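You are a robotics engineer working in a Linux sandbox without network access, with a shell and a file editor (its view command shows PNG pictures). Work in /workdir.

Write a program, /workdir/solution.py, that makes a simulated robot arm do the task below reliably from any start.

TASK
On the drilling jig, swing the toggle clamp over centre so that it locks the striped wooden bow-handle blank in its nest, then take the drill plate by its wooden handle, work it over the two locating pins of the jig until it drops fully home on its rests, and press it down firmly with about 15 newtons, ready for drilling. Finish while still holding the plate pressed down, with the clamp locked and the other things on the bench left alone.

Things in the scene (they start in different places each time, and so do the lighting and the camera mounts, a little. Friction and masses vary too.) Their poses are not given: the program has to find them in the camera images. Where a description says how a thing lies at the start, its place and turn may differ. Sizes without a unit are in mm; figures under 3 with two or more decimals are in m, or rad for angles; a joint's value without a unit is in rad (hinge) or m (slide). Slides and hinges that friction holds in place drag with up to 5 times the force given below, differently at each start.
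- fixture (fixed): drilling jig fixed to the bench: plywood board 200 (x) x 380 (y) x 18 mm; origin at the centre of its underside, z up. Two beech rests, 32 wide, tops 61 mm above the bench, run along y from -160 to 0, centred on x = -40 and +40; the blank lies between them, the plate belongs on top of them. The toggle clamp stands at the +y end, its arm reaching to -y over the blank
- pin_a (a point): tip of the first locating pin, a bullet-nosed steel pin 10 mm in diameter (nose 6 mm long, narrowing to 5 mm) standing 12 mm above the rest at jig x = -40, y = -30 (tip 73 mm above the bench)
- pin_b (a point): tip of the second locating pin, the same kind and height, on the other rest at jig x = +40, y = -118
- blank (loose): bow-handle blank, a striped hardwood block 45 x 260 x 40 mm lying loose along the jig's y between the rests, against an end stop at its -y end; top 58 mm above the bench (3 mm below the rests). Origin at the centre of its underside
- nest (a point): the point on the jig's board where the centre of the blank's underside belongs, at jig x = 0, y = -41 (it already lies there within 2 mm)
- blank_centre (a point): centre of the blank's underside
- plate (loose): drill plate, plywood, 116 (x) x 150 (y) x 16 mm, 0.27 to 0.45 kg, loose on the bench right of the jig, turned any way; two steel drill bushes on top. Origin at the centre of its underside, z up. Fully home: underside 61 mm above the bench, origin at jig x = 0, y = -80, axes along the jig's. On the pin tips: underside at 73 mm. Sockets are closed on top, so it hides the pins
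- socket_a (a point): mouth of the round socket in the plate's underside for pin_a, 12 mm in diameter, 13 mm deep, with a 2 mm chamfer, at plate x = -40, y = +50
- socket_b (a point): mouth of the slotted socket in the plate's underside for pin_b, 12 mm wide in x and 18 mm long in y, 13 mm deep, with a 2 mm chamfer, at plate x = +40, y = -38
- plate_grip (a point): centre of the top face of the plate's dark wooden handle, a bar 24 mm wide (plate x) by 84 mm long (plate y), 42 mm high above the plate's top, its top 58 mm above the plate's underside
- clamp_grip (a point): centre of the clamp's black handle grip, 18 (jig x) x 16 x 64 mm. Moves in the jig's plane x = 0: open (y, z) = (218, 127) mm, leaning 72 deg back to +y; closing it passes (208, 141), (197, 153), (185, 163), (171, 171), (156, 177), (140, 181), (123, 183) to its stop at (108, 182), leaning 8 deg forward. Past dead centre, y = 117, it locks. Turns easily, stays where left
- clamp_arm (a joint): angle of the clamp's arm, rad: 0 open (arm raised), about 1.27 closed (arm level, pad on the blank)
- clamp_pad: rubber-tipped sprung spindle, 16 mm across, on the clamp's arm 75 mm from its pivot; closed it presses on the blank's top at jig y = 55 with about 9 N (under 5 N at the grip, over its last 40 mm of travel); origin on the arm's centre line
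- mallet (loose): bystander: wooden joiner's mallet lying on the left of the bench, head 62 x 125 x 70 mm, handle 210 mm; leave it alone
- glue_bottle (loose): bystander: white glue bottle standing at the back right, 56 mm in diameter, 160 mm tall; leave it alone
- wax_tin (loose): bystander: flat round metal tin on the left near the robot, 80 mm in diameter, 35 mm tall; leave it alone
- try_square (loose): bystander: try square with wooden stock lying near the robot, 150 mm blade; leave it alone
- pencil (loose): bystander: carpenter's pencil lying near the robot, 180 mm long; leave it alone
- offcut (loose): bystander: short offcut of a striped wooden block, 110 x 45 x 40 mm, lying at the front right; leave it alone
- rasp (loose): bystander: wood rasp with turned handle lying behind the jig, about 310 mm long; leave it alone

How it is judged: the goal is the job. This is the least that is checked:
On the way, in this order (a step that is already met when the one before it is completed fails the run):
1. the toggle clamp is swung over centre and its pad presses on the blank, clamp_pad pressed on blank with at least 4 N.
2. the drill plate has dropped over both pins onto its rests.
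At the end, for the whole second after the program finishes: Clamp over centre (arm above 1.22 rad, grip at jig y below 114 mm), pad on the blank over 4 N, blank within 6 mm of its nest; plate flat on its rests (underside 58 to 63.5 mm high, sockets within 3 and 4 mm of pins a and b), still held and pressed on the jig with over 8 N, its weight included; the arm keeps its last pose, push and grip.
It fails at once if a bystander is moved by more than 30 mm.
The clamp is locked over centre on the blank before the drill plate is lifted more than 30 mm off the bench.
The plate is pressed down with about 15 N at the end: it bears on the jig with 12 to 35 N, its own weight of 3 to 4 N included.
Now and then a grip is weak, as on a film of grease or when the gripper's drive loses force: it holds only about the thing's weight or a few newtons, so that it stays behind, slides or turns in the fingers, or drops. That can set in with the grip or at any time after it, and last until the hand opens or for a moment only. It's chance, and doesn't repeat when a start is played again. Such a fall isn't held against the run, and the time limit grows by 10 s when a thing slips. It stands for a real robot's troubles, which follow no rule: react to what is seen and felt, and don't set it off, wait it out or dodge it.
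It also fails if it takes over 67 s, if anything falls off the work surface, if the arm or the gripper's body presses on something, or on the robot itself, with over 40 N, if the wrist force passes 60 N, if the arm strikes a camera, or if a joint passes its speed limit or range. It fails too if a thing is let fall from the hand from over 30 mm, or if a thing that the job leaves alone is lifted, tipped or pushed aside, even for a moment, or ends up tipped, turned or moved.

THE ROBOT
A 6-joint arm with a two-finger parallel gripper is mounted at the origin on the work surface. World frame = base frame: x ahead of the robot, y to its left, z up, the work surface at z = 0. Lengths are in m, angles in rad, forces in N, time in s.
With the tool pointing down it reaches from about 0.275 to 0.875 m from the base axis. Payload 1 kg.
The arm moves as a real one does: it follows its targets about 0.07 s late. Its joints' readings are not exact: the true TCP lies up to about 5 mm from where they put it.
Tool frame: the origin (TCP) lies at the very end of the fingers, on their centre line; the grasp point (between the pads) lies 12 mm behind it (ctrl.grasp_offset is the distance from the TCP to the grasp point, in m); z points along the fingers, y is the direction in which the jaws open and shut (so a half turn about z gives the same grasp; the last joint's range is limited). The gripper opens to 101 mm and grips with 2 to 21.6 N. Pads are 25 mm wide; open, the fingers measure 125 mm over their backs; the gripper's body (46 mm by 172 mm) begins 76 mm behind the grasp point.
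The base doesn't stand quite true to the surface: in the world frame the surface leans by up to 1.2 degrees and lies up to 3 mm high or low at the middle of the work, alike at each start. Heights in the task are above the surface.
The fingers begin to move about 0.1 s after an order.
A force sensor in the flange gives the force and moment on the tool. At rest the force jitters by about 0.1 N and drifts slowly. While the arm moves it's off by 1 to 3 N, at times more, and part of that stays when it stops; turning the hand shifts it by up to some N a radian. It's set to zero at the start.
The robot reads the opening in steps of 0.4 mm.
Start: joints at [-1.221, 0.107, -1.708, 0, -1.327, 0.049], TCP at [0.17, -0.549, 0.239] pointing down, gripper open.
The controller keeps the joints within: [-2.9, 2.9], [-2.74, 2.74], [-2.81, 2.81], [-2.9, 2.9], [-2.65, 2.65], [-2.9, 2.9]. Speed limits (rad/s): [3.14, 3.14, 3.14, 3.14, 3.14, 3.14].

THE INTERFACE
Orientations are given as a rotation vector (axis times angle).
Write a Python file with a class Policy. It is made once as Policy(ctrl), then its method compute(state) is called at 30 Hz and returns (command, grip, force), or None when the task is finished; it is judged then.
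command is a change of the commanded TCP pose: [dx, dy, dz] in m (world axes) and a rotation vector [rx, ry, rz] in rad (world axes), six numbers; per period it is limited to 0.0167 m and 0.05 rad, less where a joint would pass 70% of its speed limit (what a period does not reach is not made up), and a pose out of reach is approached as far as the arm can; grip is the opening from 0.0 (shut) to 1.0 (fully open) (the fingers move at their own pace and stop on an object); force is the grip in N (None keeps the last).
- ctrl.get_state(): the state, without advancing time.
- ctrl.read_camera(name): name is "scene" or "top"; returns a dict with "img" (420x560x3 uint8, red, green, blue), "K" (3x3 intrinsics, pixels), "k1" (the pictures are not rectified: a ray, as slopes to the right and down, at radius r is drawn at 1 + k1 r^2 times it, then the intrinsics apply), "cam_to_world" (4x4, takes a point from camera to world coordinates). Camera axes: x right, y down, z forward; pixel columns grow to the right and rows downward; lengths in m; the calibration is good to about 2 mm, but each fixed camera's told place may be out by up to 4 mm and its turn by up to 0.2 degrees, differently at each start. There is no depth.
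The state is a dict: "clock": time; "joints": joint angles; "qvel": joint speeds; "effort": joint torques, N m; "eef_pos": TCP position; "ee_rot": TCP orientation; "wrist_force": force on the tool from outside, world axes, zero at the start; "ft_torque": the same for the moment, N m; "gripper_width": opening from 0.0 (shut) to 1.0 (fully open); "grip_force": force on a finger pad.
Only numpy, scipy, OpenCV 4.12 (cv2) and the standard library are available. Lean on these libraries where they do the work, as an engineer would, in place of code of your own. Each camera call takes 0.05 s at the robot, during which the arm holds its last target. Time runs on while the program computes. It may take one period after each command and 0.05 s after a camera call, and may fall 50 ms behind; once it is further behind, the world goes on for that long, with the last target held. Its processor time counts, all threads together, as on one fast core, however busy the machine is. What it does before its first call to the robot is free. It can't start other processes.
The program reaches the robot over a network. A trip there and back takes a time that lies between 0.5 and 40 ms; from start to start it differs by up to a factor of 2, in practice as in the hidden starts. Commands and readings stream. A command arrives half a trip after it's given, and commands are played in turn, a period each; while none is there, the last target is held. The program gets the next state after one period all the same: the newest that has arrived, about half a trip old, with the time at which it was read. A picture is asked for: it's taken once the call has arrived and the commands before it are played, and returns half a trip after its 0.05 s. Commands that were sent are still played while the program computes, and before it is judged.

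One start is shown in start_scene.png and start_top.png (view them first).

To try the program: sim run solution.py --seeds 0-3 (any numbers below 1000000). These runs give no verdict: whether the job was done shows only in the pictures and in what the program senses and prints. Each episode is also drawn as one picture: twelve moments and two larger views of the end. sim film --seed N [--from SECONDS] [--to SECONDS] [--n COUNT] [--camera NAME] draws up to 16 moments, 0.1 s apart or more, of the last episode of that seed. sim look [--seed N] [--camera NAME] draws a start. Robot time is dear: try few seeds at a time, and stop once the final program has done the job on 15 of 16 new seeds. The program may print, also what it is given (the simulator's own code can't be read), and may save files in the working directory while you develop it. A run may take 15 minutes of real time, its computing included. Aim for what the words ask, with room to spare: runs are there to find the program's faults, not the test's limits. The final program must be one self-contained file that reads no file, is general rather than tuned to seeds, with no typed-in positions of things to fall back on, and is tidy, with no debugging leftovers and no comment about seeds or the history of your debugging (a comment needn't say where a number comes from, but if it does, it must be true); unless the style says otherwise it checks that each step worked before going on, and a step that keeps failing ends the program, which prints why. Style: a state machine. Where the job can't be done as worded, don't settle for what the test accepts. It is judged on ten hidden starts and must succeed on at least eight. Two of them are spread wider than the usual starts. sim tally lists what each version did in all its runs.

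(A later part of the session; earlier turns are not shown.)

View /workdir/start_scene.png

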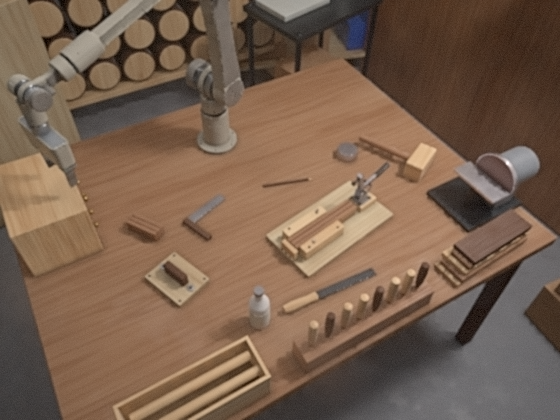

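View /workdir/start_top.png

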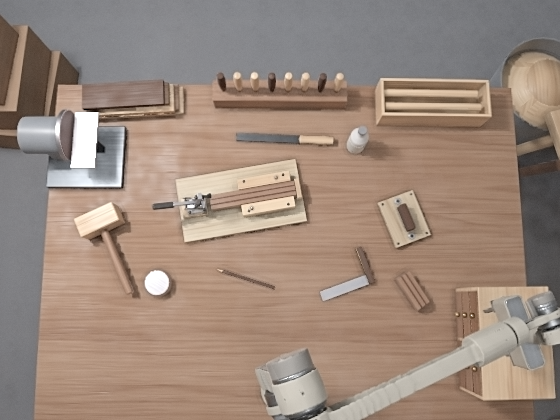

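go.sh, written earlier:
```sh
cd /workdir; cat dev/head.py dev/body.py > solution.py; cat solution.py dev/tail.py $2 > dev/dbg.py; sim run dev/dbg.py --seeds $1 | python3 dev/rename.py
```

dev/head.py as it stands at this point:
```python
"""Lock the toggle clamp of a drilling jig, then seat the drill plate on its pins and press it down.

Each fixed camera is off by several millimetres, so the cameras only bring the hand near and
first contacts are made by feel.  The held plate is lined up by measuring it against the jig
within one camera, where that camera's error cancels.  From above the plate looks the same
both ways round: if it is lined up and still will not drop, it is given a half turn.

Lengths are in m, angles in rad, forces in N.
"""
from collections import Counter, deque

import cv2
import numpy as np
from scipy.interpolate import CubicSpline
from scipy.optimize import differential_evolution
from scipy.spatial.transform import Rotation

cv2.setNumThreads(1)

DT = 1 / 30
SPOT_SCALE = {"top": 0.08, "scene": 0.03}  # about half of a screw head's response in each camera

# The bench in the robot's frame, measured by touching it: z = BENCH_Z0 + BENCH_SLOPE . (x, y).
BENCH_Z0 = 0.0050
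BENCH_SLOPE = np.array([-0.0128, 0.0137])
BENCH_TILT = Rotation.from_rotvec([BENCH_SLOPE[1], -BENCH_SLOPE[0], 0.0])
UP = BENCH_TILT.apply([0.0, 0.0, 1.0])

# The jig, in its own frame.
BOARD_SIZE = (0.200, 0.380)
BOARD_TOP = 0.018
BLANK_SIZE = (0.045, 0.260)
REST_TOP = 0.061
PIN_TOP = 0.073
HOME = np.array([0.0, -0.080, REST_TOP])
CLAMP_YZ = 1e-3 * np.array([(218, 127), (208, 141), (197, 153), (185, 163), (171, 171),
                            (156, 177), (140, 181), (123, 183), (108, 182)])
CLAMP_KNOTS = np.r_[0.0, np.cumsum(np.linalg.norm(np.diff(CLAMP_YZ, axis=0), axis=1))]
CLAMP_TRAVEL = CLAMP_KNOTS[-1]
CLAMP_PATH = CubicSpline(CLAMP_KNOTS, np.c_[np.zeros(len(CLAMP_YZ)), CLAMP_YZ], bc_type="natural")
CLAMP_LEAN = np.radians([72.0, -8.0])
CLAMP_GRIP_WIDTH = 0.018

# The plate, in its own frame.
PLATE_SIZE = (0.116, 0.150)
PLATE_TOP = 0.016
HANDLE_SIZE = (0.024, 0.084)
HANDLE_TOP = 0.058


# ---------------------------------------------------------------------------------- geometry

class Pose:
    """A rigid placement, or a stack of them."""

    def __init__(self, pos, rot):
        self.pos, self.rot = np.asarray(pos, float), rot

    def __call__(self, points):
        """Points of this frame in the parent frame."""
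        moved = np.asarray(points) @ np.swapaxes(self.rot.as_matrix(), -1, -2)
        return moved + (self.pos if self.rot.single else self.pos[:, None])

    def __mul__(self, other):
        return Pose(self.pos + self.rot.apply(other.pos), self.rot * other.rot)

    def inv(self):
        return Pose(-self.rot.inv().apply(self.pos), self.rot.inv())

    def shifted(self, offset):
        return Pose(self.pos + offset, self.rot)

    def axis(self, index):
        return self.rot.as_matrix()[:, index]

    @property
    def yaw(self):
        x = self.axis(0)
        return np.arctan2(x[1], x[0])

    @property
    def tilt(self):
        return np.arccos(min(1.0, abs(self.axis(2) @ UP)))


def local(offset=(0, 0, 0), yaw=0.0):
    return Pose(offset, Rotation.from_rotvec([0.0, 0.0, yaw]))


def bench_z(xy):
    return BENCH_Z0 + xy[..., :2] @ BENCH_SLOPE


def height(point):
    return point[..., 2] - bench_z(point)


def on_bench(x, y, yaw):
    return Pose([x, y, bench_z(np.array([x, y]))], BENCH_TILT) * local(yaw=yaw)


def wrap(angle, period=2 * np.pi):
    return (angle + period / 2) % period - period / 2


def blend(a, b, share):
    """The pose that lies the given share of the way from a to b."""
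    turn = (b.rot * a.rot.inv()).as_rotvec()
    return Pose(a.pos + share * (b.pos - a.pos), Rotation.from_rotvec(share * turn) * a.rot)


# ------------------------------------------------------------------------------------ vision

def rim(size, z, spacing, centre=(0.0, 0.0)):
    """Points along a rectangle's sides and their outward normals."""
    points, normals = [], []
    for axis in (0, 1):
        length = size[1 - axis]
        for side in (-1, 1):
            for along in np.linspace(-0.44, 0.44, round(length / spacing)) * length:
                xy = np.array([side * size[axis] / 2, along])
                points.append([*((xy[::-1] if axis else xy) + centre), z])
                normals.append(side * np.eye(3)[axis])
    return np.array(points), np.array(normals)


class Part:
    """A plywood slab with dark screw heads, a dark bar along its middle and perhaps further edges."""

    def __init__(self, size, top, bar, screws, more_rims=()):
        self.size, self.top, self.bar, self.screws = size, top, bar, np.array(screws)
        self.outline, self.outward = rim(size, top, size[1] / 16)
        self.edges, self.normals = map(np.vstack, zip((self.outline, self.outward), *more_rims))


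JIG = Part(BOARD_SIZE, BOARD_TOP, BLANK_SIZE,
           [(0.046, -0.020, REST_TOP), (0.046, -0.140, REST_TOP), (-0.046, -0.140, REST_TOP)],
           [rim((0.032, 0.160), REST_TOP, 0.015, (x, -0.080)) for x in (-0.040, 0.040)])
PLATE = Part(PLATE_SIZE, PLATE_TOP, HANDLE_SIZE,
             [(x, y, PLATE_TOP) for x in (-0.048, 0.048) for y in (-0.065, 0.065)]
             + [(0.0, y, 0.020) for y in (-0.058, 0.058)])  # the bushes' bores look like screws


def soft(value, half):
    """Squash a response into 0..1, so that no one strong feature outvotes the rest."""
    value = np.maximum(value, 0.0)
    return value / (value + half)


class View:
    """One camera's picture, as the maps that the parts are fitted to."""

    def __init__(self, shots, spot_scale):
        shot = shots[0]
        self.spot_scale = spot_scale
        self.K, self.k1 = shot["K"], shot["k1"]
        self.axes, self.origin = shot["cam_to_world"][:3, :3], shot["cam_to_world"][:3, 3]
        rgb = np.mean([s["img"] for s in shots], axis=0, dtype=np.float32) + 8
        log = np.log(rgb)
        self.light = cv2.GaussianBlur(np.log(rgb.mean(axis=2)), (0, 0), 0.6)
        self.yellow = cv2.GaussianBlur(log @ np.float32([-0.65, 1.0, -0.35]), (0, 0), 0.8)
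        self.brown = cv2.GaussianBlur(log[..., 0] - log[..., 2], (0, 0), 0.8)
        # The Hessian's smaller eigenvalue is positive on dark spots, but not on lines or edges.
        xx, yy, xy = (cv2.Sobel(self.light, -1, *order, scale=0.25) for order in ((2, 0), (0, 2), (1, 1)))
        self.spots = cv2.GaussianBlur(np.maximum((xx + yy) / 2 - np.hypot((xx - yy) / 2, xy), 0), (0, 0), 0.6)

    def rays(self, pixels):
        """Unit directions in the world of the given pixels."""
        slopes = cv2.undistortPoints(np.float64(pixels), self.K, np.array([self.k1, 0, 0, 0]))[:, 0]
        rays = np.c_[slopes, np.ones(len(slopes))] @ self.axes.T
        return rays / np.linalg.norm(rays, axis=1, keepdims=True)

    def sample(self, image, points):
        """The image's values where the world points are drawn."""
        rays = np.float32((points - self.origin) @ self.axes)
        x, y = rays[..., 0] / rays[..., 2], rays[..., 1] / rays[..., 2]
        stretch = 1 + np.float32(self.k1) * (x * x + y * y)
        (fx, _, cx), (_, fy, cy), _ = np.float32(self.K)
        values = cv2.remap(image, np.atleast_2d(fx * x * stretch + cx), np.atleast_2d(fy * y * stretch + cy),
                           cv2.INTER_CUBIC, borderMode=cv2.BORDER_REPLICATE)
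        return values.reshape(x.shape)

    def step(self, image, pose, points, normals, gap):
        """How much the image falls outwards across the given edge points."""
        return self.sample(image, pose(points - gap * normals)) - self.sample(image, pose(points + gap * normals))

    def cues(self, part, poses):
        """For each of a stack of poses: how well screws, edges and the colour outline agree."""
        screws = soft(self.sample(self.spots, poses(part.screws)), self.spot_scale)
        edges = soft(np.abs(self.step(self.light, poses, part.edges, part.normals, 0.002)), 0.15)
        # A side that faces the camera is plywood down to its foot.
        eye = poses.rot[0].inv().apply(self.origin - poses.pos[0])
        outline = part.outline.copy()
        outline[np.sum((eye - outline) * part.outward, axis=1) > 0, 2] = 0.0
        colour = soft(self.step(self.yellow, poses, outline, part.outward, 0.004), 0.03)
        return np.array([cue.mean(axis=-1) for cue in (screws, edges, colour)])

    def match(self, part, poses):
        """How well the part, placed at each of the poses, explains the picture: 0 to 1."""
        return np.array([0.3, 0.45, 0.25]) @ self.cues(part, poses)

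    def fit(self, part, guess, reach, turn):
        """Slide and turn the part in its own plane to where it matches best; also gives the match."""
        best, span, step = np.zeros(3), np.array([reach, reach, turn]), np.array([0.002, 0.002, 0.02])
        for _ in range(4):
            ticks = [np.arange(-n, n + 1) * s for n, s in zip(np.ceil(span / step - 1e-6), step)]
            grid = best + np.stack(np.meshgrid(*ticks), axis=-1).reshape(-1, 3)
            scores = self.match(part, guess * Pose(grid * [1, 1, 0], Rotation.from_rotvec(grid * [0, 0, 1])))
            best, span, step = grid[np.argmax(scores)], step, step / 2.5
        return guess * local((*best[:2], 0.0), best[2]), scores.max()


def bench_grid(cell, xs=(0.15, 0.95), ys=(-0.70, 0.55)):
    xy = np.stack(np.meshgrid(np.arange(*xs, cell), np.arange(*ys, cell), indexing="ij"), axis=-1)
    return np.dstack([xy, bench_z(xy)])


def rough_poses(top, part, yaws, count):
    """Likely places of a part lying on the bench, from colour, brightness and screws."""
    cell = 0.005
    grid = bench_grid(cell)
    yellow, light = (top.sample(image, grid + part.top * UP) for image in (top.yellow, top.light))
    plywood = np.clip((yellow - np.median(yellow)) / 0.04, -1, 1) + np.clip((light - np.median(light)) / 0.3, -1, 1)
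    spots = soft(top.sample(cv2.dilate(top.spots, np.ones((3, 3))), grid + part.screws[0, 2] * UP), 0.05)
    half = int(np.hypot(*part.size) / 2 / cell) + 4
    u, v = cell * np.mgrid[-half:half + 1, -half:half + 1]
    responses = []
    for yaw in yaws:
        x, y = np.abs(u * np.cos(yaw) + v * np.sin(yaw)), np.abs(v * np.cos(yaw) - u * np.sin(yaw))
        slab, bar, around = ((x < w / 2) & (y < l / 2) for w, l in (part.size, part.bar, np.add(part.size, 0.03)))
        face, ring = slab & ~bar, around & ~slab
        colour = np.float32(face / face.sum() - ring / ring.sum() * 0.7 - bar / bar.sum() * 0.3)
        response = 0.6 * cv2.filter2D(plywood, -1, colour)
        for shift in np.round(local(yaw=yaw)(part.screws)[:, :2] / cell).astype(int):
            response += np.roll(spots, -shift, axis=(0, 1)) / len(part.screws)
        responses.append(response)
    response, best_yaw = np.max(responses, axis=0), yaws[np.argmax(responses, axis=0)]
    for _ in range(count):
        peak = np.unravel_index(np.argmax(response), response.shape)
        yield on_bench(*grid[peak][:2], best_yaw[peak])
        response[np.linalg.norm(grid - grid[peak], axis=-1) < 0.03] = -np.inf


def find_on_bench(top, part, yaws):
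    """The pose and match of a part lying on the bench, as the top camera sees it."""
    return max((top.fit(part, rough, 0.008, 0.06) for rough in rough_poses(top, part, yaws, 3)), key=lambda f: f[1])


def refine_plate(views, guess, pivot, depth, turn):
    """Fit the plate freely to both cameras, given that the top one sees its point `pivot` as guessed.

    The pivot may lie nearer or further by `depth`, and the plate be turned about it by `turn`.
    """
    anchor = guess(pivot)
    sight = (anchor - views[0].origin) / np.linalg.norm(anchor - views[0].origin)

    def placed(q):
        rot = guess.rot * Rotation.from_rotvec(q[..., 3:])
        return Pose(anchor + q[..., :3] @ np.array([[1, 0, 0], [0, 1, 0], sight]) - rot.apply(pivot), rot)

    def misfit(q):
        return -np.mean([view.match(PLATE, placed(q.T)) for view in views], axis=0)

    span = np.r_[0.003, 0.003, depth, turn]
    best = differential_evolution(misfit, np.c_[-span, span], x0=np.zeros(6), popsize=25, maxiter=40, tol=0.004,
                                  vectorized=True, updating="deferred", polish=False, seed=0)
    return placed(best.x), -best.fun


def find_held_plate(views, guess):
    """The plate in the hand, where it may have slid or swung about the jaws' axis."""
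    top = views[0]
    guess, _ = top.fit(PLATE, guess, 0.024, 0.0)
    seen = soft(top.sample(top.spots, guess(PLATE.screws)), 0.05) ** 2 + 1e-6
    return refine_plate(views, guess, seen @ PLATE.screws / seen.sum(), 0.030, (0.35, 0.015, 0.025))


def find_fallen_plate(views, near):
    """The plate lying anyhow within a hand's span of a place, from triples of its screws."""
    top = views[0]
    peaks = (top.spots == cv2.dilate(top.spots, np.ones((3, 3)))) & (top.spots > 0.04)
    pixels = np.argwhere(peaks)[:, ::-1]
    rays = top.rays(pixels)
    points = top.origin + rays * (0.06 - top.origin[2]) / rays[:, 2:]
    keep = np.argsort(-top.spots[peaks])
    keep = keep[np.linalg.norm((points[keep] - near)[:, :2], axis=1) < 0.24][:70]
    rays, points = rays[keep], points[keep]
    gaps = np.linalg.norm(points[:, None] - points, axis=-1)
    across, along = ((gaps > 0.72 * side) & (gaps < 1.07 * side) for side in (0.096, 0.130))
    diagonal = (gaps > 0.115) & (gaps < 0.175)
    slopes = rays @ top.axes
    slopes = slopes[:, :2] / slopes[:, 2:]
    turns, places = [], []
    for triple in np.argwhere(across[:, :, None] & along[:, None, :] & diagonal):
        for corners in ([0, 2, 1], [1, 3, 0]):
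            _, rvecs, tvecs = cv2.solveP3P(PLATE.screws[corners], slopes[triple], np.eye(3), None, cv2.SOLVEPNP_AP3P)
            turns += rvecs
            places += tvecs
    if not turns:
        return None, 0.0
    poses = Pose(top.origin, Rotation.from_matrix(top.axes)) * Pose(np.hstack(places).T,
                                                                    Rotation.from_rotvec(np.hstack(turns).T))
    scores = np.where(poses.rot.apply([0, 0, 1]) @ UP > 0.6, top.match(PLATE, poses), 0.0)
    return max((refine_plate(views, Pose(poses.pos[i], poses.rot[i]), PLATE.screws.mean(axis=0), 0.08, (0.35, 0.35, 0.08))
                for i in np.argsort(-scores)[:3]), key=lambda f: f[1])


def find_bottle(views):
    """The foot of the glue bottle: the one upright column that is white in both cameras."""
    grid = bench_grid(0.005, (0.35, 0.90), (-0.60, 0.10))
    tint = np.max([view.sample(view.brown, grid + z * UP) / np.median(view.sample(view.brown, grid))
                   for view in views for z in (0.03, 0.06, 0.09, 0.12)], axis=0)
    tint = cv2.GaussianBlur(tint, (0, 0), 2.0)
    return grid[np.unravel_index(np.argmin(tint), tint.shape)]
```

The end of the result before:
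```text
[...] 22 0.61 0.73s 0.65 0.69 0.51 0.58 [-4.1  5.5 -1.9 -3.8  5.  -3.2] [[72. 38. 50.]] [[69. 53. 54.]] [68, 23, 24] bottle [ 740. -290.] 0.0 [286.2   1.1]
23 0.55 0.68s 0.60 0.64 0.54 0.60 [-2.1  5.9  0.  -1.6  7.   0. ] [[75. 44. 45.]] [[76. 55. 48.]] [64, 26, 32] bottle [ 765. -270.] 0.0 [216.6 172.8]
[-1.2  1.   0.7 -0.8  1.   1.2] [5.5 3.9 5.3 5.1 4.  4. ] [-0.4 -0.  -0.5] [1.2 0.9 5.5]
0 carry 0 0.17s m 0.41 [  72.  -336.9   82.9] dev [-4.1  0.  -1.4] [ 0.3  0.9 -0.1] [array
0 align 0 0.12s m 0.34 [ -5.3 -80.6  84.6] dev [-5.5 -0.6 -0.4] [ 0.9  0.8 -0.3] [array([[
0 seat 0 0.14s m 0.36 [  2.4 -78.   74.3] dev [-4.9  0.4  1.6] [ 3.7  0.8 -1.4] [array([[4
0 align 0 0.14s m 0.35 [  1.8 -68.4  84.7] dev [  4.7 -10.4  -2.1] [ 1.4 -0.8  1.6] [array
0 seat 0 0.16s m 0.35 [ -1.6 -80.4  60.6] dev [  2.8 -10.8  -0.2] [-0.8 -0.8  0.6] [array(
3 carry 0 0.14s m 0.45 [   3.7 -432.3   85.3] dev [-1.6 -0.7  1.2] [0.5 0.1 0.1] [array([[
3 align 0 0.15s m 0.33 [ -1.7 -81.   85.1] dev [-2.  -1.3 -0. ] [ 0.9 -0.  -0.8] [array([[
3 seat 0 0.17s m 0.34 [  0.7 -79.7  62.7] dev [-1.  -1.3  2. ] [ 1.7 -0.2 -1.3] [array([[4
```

```bash
cd /workdir; sed -i 's/top.fit(PLATE, guess, 0.024, 0.0)/top.fit(PLATE, guess, 0.028, 0.0)/' dev/head.py; bash dev/go.sh 1,4,6,10,13,18
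```

```text
seed 1: ran (30.79 s, 0.51 s of it while the program computed)
  peaks (forces smoothed over 0.04 s; joint_speed as a share of its limit): {'wrist_N': 16.68, 'joint_speed': 0.47}
  printed:
    [1.0] pinch_clamp
    [7.4] swing_clamp
       swing True 27.19528017275627 [  3.223   96.3155 176.4798]
    [10.9] check_clamp
       clamp [  0.     110.0228 182.2135]
    [12.1] grasp_plate
       touch -0.41874530146028544
       gap 0.268791452703223 0.02393361127655351 21.60311847925186
    [19.4] lift
       weight [ 0.0029 -0.3725 -3.9255] 21.590418219566345
       held 0.42 dev [-9.7819 -0.0988 -2.1473] [ 0.9587 -0.2241  0.9004] jig [  36.3334 -529.2748   85.2776] -75.90911268248252
    [20.6] carry
    [23.9] align
       held 0.35 dev [8.1174 6.0629 0.5467] [ 0.9641  0.8018 -1.2323] jig [  8.6243 -74.7533  84.9952] -1.4543519872081208
    [24.9] seat
       held 0.34 dev [0.3789 0.0636 1.1173] [1.0653 0.68   0.0417] jig [  1.3547 -80.7159  60.7324] -0.5320401935094178
       seat [  1.3547 -80.7159  60.7324] [-4.5982 -0.5294 10.4831]
    [27.0] press
    Done: clamp locked, plate home and pressed down with 14.3 N.
        0.06065926466354018 [-1.8252 -0.8647 17.9096]
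seed 4: ran (34.95 s, 0.66 s of it while the program computed)
  peaks (forces smoothed over 0.04 s; joint_speed as a share of its limit): {'wrist_N': 16.05, 'joint_speed': 0.44}
  printed:
    [1.0] pinch_clamp
    [7.0] swing_clamp
       swing True 24.195280172756267 [  6.4805  99.7073 173.9148]
    [10.3] check_clamp
       clamp [  0.     111.0207 182.3161]
    [11.5] grasp_plate
       touch -0.2687822680904096
       gap 1.2796415673711135 0.02393361127655351 21.60223513841629
    [18.1] lift
       weight [ 0.421   0.061  -4.1193] 21.59591853618622
       held 0.44 dev [-5.5867 -0.8895 -2.0048] [ 0.9007  0.116  -0.4619] jig [ -47.6567 -361.9472   86.0816] -7.4232998551772
    [19.3] carry
    [21.2] align
       held 0.40 dev [-0.141  -0.0186 -0.7815] [0.2651 0.2524 0.6023] jig [  0.2369 -80.6838  85.6147] 0.7789010507940259
    [22.2] seat
       held 0.40 dev [ 0.1276  0.1248 -0.6951] [ 0.5532  0.4025 -0.1267] jig [  2.4069 -80.8087  72.8424] -0.04771903773680843
       seat [  2.4069 -80.8087  72.8424] [-1.7832 -0.0797  8.6319]
    23.3 s: the plate did not drop home
    [24.0] half_turn
    [27.5] align
       held 0.39 dev [-12.8709   6.5403   0.0365] [ 1.4428  0.8125 -0.4954] jig [-11.8294 -73.9997  85.7447] -0.6456515833401676
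    [28.4] seat
       held 0.40 dev [-0.5592 -0.0653 -0.5589] [0.7524 0.8598 0.6217] jig [  0.6768 -80.1788  61.0953] 0.1159418913099406
       seat [  0.6768 -80.1788  61.0953] [-4.4249  1.9662  9.2433]
    [30.3] press
    Done: clamp locked, plate home and pressed down with 14.4 N.
        0.06072109113368984 [-1.668   0.5111 18.0882]
seed 6: ran (39.4 s, 0.85 s of it while the program computed)
  peaks (forces smoothed over 0.04 s; joint_speed as a share of its limit): {'wrist_N': 15.99, 'joint_speed': 0.45}
  printed:
    [1.0] pinch_clamp
    [7.3] swing_clamp
       swing True 21.195280172756263 [  4.1647 101.4736 173.1543]
    [10.6] check_clamp
       clamp [  0.     111.0207 182.3161]
    [11.8] grasp_plate
       touch -0.4947940649567481
       gap 0.5463837311288737 0.02393361127655351 21.590789258480072
    [18.6] lift
       weight [ 0.082   0.0542 -3.2649] 21.580592393875122
       held 0.37 dev [-0.0561 -1.2134 -0.829 ] [-0.845  -0.5395  0.0529] jig [ -33.9438 -481.0692   85.1319] -48.42781664906014
    [19.8] carry
    [22.3] align
       held 0.34 dev [-0.6467  0.48   -0.1168] [ 0.383   0.2717 -1.3715] jig [ -0.4411 -79.2474  84.9206] -1.2299933199655033
    [23.2] seat
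       held 0.32 dev [-0.2867 -0.2358  1.238 ] [1.789  0.631  0.0534] jig [  2.8676 -81.0598  72.7623] -0.16578227582778096
       seat [  2.8676 -81.0598  72.7623] [-2.002  -0.6274  9.4959]
    24.5 s: the plate did not drop home
    [25.2] align
       held 0.34 dev [ 0.3523 -0.1502  2.1913] [1.3898 0.1622 0.1362] jig [  0.2638 -81.5765  86.2929] -0.13519249829413071
    [26.9] seat
       held 0.32 dev [-2.3382 -0.2886  0.8463] [0.7418 0.8003 1.3541] jig [  0.7053 -80.5069  72.7703] 1.24097259153559
       seat [  0.7053 -80.5069  72.7703] [-1.7286 -0.4724  9.8065]
    28.3 s: the plate did not drop home
    [29.0] half_turn
    [32.6] align
       held 0.32 dev [-3.187  2.615  1.463] [ 1.0952  0.4386 -1.6079] jig [ -3.9182 -78.0541  85.0601] 0.27483245580667104
    [33.5] seat
       held 0.33 dev [1.1871 1.131  0.9188] [ 1.3236  0.6364 -1.4019] jig [  2.7962 -79.6015  60.8511] -1.1661056571325674
       seat [  2.7962 -79.6015  60.8511] [-1.6947 -0.8457  8.462 ]
    [35.7] press
    Done: clamp locked, plate home and pressed down with 14.4 N.
        0.06084062607603482 [-1.7588 -0.3962 18.1823]
seed 10: ran (37.6 s, 0.68 s of it while the program computed)
  peaks (forces smoothed over 0.04 s; joint_speed as a share of its limit): {'wrist_N': 16.1, 'joint_speed': 0.44}
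  printed:
    [1.0] pinch_clamp
    [6.8] swing_clamp
       swing True 23.195280172756267 [  0.9666  99.4504 174.0442]
    [10.1] check_clamp
       clamp [  0.     113.0166 182.5109]
    [11.3] grasp_plate
       touch -0.13704828570990438
       gap 0.7656899733732153 0.02393361127655351 21.595242619514465
    [17.7] lift
       weight [-0.243  -0.0537 -4.2365] 21.600002646446228
       held 0.47 dev [-0.8419  0.6074 -1.7363] [ 0.4607  0.5341 -0.2085] jig [ -53.8046 -322.6129   84.9676] -6.036295245314757
    [19.0] carry
    [20.8] align
       held 0.33 dev [ 0.5438 -0.2209 -0.0032] [0.     0.     0.9167] jig [  0.1224 -80.8057  84.8542] 0.9372607026336474
    [21.7] seat
       held 0.34 dev [2.0969 1.1113 2.2875] [ 2.0891  0.572  -1.8394] jig [  4.9816 -79.9659  72.8916] -2.410999445144272
       seat [  4.9816 -79.9659  72.8916] [-2.2066  0.0265  9.2234]
    23.1 s: the plate did not drop home
    [23.8] align
       held 0.33 dev [-0.808   0.7138  2.9205] [0.883  0.7282 0.7994] jig [  0.9431 -80.1807  86.6913] -1.3693326478496217
    [25.4] seat
       held 0.32 dev [-1.7758  0.1427  0.5214] [0.1265 0.7455 1.3562] jig [  1.0683 -81.1139  71.9852] 1.3800906616304887
       seat [  1.0683 -81.1139  71.9852] [-2.1783 -0.0619  8.7879]
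    26.8 s: the plate did not drop home
    [27.5] half_turn
    [31.1] align
       held 0.34 dev [-2.1423  7.8353  0.2721] [-0.3446 -0.3122 -0.8153] jig [ -2.8854 -72.7158  85.3886] 0.017999787713423754
    [31.9] seat
       held 0.34 dev [2.1019 0.9857 2.1391] [ 1.2078  0.3649 -0.8649] jig [  0.1348 -80.2919  60.0984] -0.1567711159325751
       seat [  0.1348 -80.2919  60.0984] [-3.3288  0.1376  9.0412]
    [34.2] press
    Done: clamp locked, plate home and pressed down with 14.3 N.
        0.06006986625994543 [-1.9889 -0.2431 17.9267]
seed 13: ran (28.07 s, 0.42 s of it while the program computed)
  peaks (forces smoothed over 0.04 s; joint_speed as a share of its limit): {'wrist_N': 16.77, 'joint_speed': 0.36}
  printed:
    [1.0] pinch_clamp
    [6.7] swing_clamp
       swing True 24.195280172756267 [  0.2493  99.3084 173.8529]
    [10.1] check_clamp
       clamp [  0.     111.0207 182.3161]
    [11.3] grasp_plate
       touch -0.3420848287800683
       gap 0.5414675747196993 0.02393361127655351 21.59418761730194
    [17.9] lift
       weight [-0.1537 -0.1775 -3.7337] 21.594403982162476
       held 0.30 dev [4.5107 0.4243 1.5643] [ 1.2893 -0.6622  0.5007] jig [ -18.0067 -280.7615   84.8781] 88.35298540603497
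    [19.2] carry
    [21.5] align
       held 0.35 dev [4.5164 2.8729 1.1326] [ 1.9582  0.819  -1.1911] jig [  4.9655 -78.1167  85.091 ] -1.5105217716554462
    [22.4] seat
       held 0.35 dev [ 0.6942 -0.0342  1.6346] [ 3.0423  0.4012 -0.2019] jig [  2.9277 -80.4208  60.8309] -0.9232721915378682
       seat [  2.9277 -80.4208  60.8309] [-3.8716  1.7419 10.8073]
    [24.4] press
    Done: clamp locked, plate home and pressed down with 14.3 N.
        0.060347123077658264 [-1.8658  0.3618 17.9411]
seed 18: ran (57.27 s, 1.02 s of it while the program computed)
  peaks (forces smoothed over 0.04 s; joint_speed as a share of its limit): {'wrist_N': 16.22, 'joint_speed': 0.34}
  printed:
    [1.0] pinch_clamp
    [6.8] swing_clamp
       swing True 28.19528017275627 [  0.5176  96.0268 175.7774]
    [10.3] check_clamp
       clamp [  0.     110.0228 182.2135]
    [11.5] grasp_plate
       touch -0.3602248261248345
       gap 1.1770777006868405 0.02393361127655351 21.602303981781006
    [18.3] lift
       weight [-0.0406  0.1226 -3.4034] 21.599721908569336
       held 0.36 dev [-5.6324 -0.5443  1.618 ] [ 0.5246 -0.7668 -0.5103] jig [  85.4804 -341.5251   85.6934] -63.984023658618135
    [19.5] carry
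    [21.7] align
       held 0.32 dev [ 5.0847  2.0564 -0.1968] [ 0.9443  0.5601 -0.2216] jig [  6.055  -77.8071  86.4177] -0.4162591878583206
    [22.6] seat
       held 0.33 dev [ 0.5036 -0.4169  0.6647] [0.0016 0.1798 0.2017] jig [  2.899  -81.737   72.7191] 1.1247576071607512
       seat [  2.899  -81.737   72.7191] [-1.5149  0.0713  8.2755]
    23.9 s: the plate did not drop home
    [24.5] align
       held 0.32 dev [0.95   1.6204 1.5073] [ 2.0873  0.7728 -1.5539] jig [  0.4446 -80.886   87.3051] 0.08055838464543154
    [26.1] seat
       held 0.33 dev [0.5427 0.2361 0.7826] [ 0.8038  0.4234 -0.3667] jig [  3.4723 -80.6794  72.7159] -0.00446467803610978
       seat [  3.4723 -80.6794  72.7159] [-0.5968 -0.0894  9.1168]
    27.6 s: the plate did not drop home
    [28.3] align
       held 0.32 dev [0.589  0.6221 1.1795] [ 1.4833  0.0853 -0.6909] jig [  0.9794 -80.4923  87.2935] -0.5091683414293635
    [29.9] seat
       held 0.33 dev [-0.7808  0.2046  0.5502] [0.6807 0.3803 0.7355] jig [  4.2703 -75.6248  72.7275] 0.8158870133676129
       seat [  4.2703 -75.6248  72.7275] [-0.3731  0.0197  6.2226]
    34.8 s: the plate did not drop home
    [35.5] align
       held 0.33 dev [ 0.1239 -0.4062  0.5363] [ 0.5128 -0.2165 -0.0083] jig [  2.9923 -76.918   87.0429] 0.5901975947170265
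    [36.7] seat
       held 0.33 dev [-0.9274  0.5635 -0.3913] [-0.1003  0.5939  0.5457] jig [  3.9067 -75.8451  72.7052] 1.0080117632274388
       seat [  3.9067 -75.8451  72.7052] [ 0.0308 -0.6062  6.6282]
    41.6 s: the plate did not drop home
    [42.3] align
       held 0.33 dev [ 0.1608 -0.1305 -0.6135] [-1.1713 -0.5788 -0.129 ] jig [  2.1423 -76.2987  87.0082] 1.000678562783742
    [43.5] seat
       held 0.33 dev [ 0.0129  0.2849 -0.5151] [ 0.0637  0.6208 -0.2429] jig [  4.721  -75.4453  72.7224] -0.09476424798947934
       seat [  4.721  -75.4453  72.7224] [-0.6742 -0.0121  6.0327]
    48.5 s: the plate did not drop home
    [49.2] align
       held 0.33 dev [0.7892 0.5426 0.4349] [-0.1362  0.5233 -0.6872] jig [  2.8751 -76.4093  87.0513] 0.2448865041207588
    [50.5] seat
       held 0.33 dev [0.7922 0.5269 0.0533] [ 0.2875  0.4187 -0.9276] jig [  5.7253 -75.8397  72.718 ] -0.8686145056664398
       seat [  5.7253 -75.8397  72.718 ] [-0.5288 -0.4431  6.2062]
    Giving up: the plate did not drop home, 6 times.
seed 1 drawn, picture: /workdir/pics/film_36_1.png
seed 4 drawn, picture: /workdir/pics/film_36_4.png
seed 6 drawn, picture: /workdir/pics/film_36_6.png
seed 10 drawn, picture: /workdir/pics/film_36_10.png
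seed 13 drawn, picture: /workdir/pics/film_36_13.png
seed 18 drawn, picture: /workdir/pics/film_36_18.png
6 run
```

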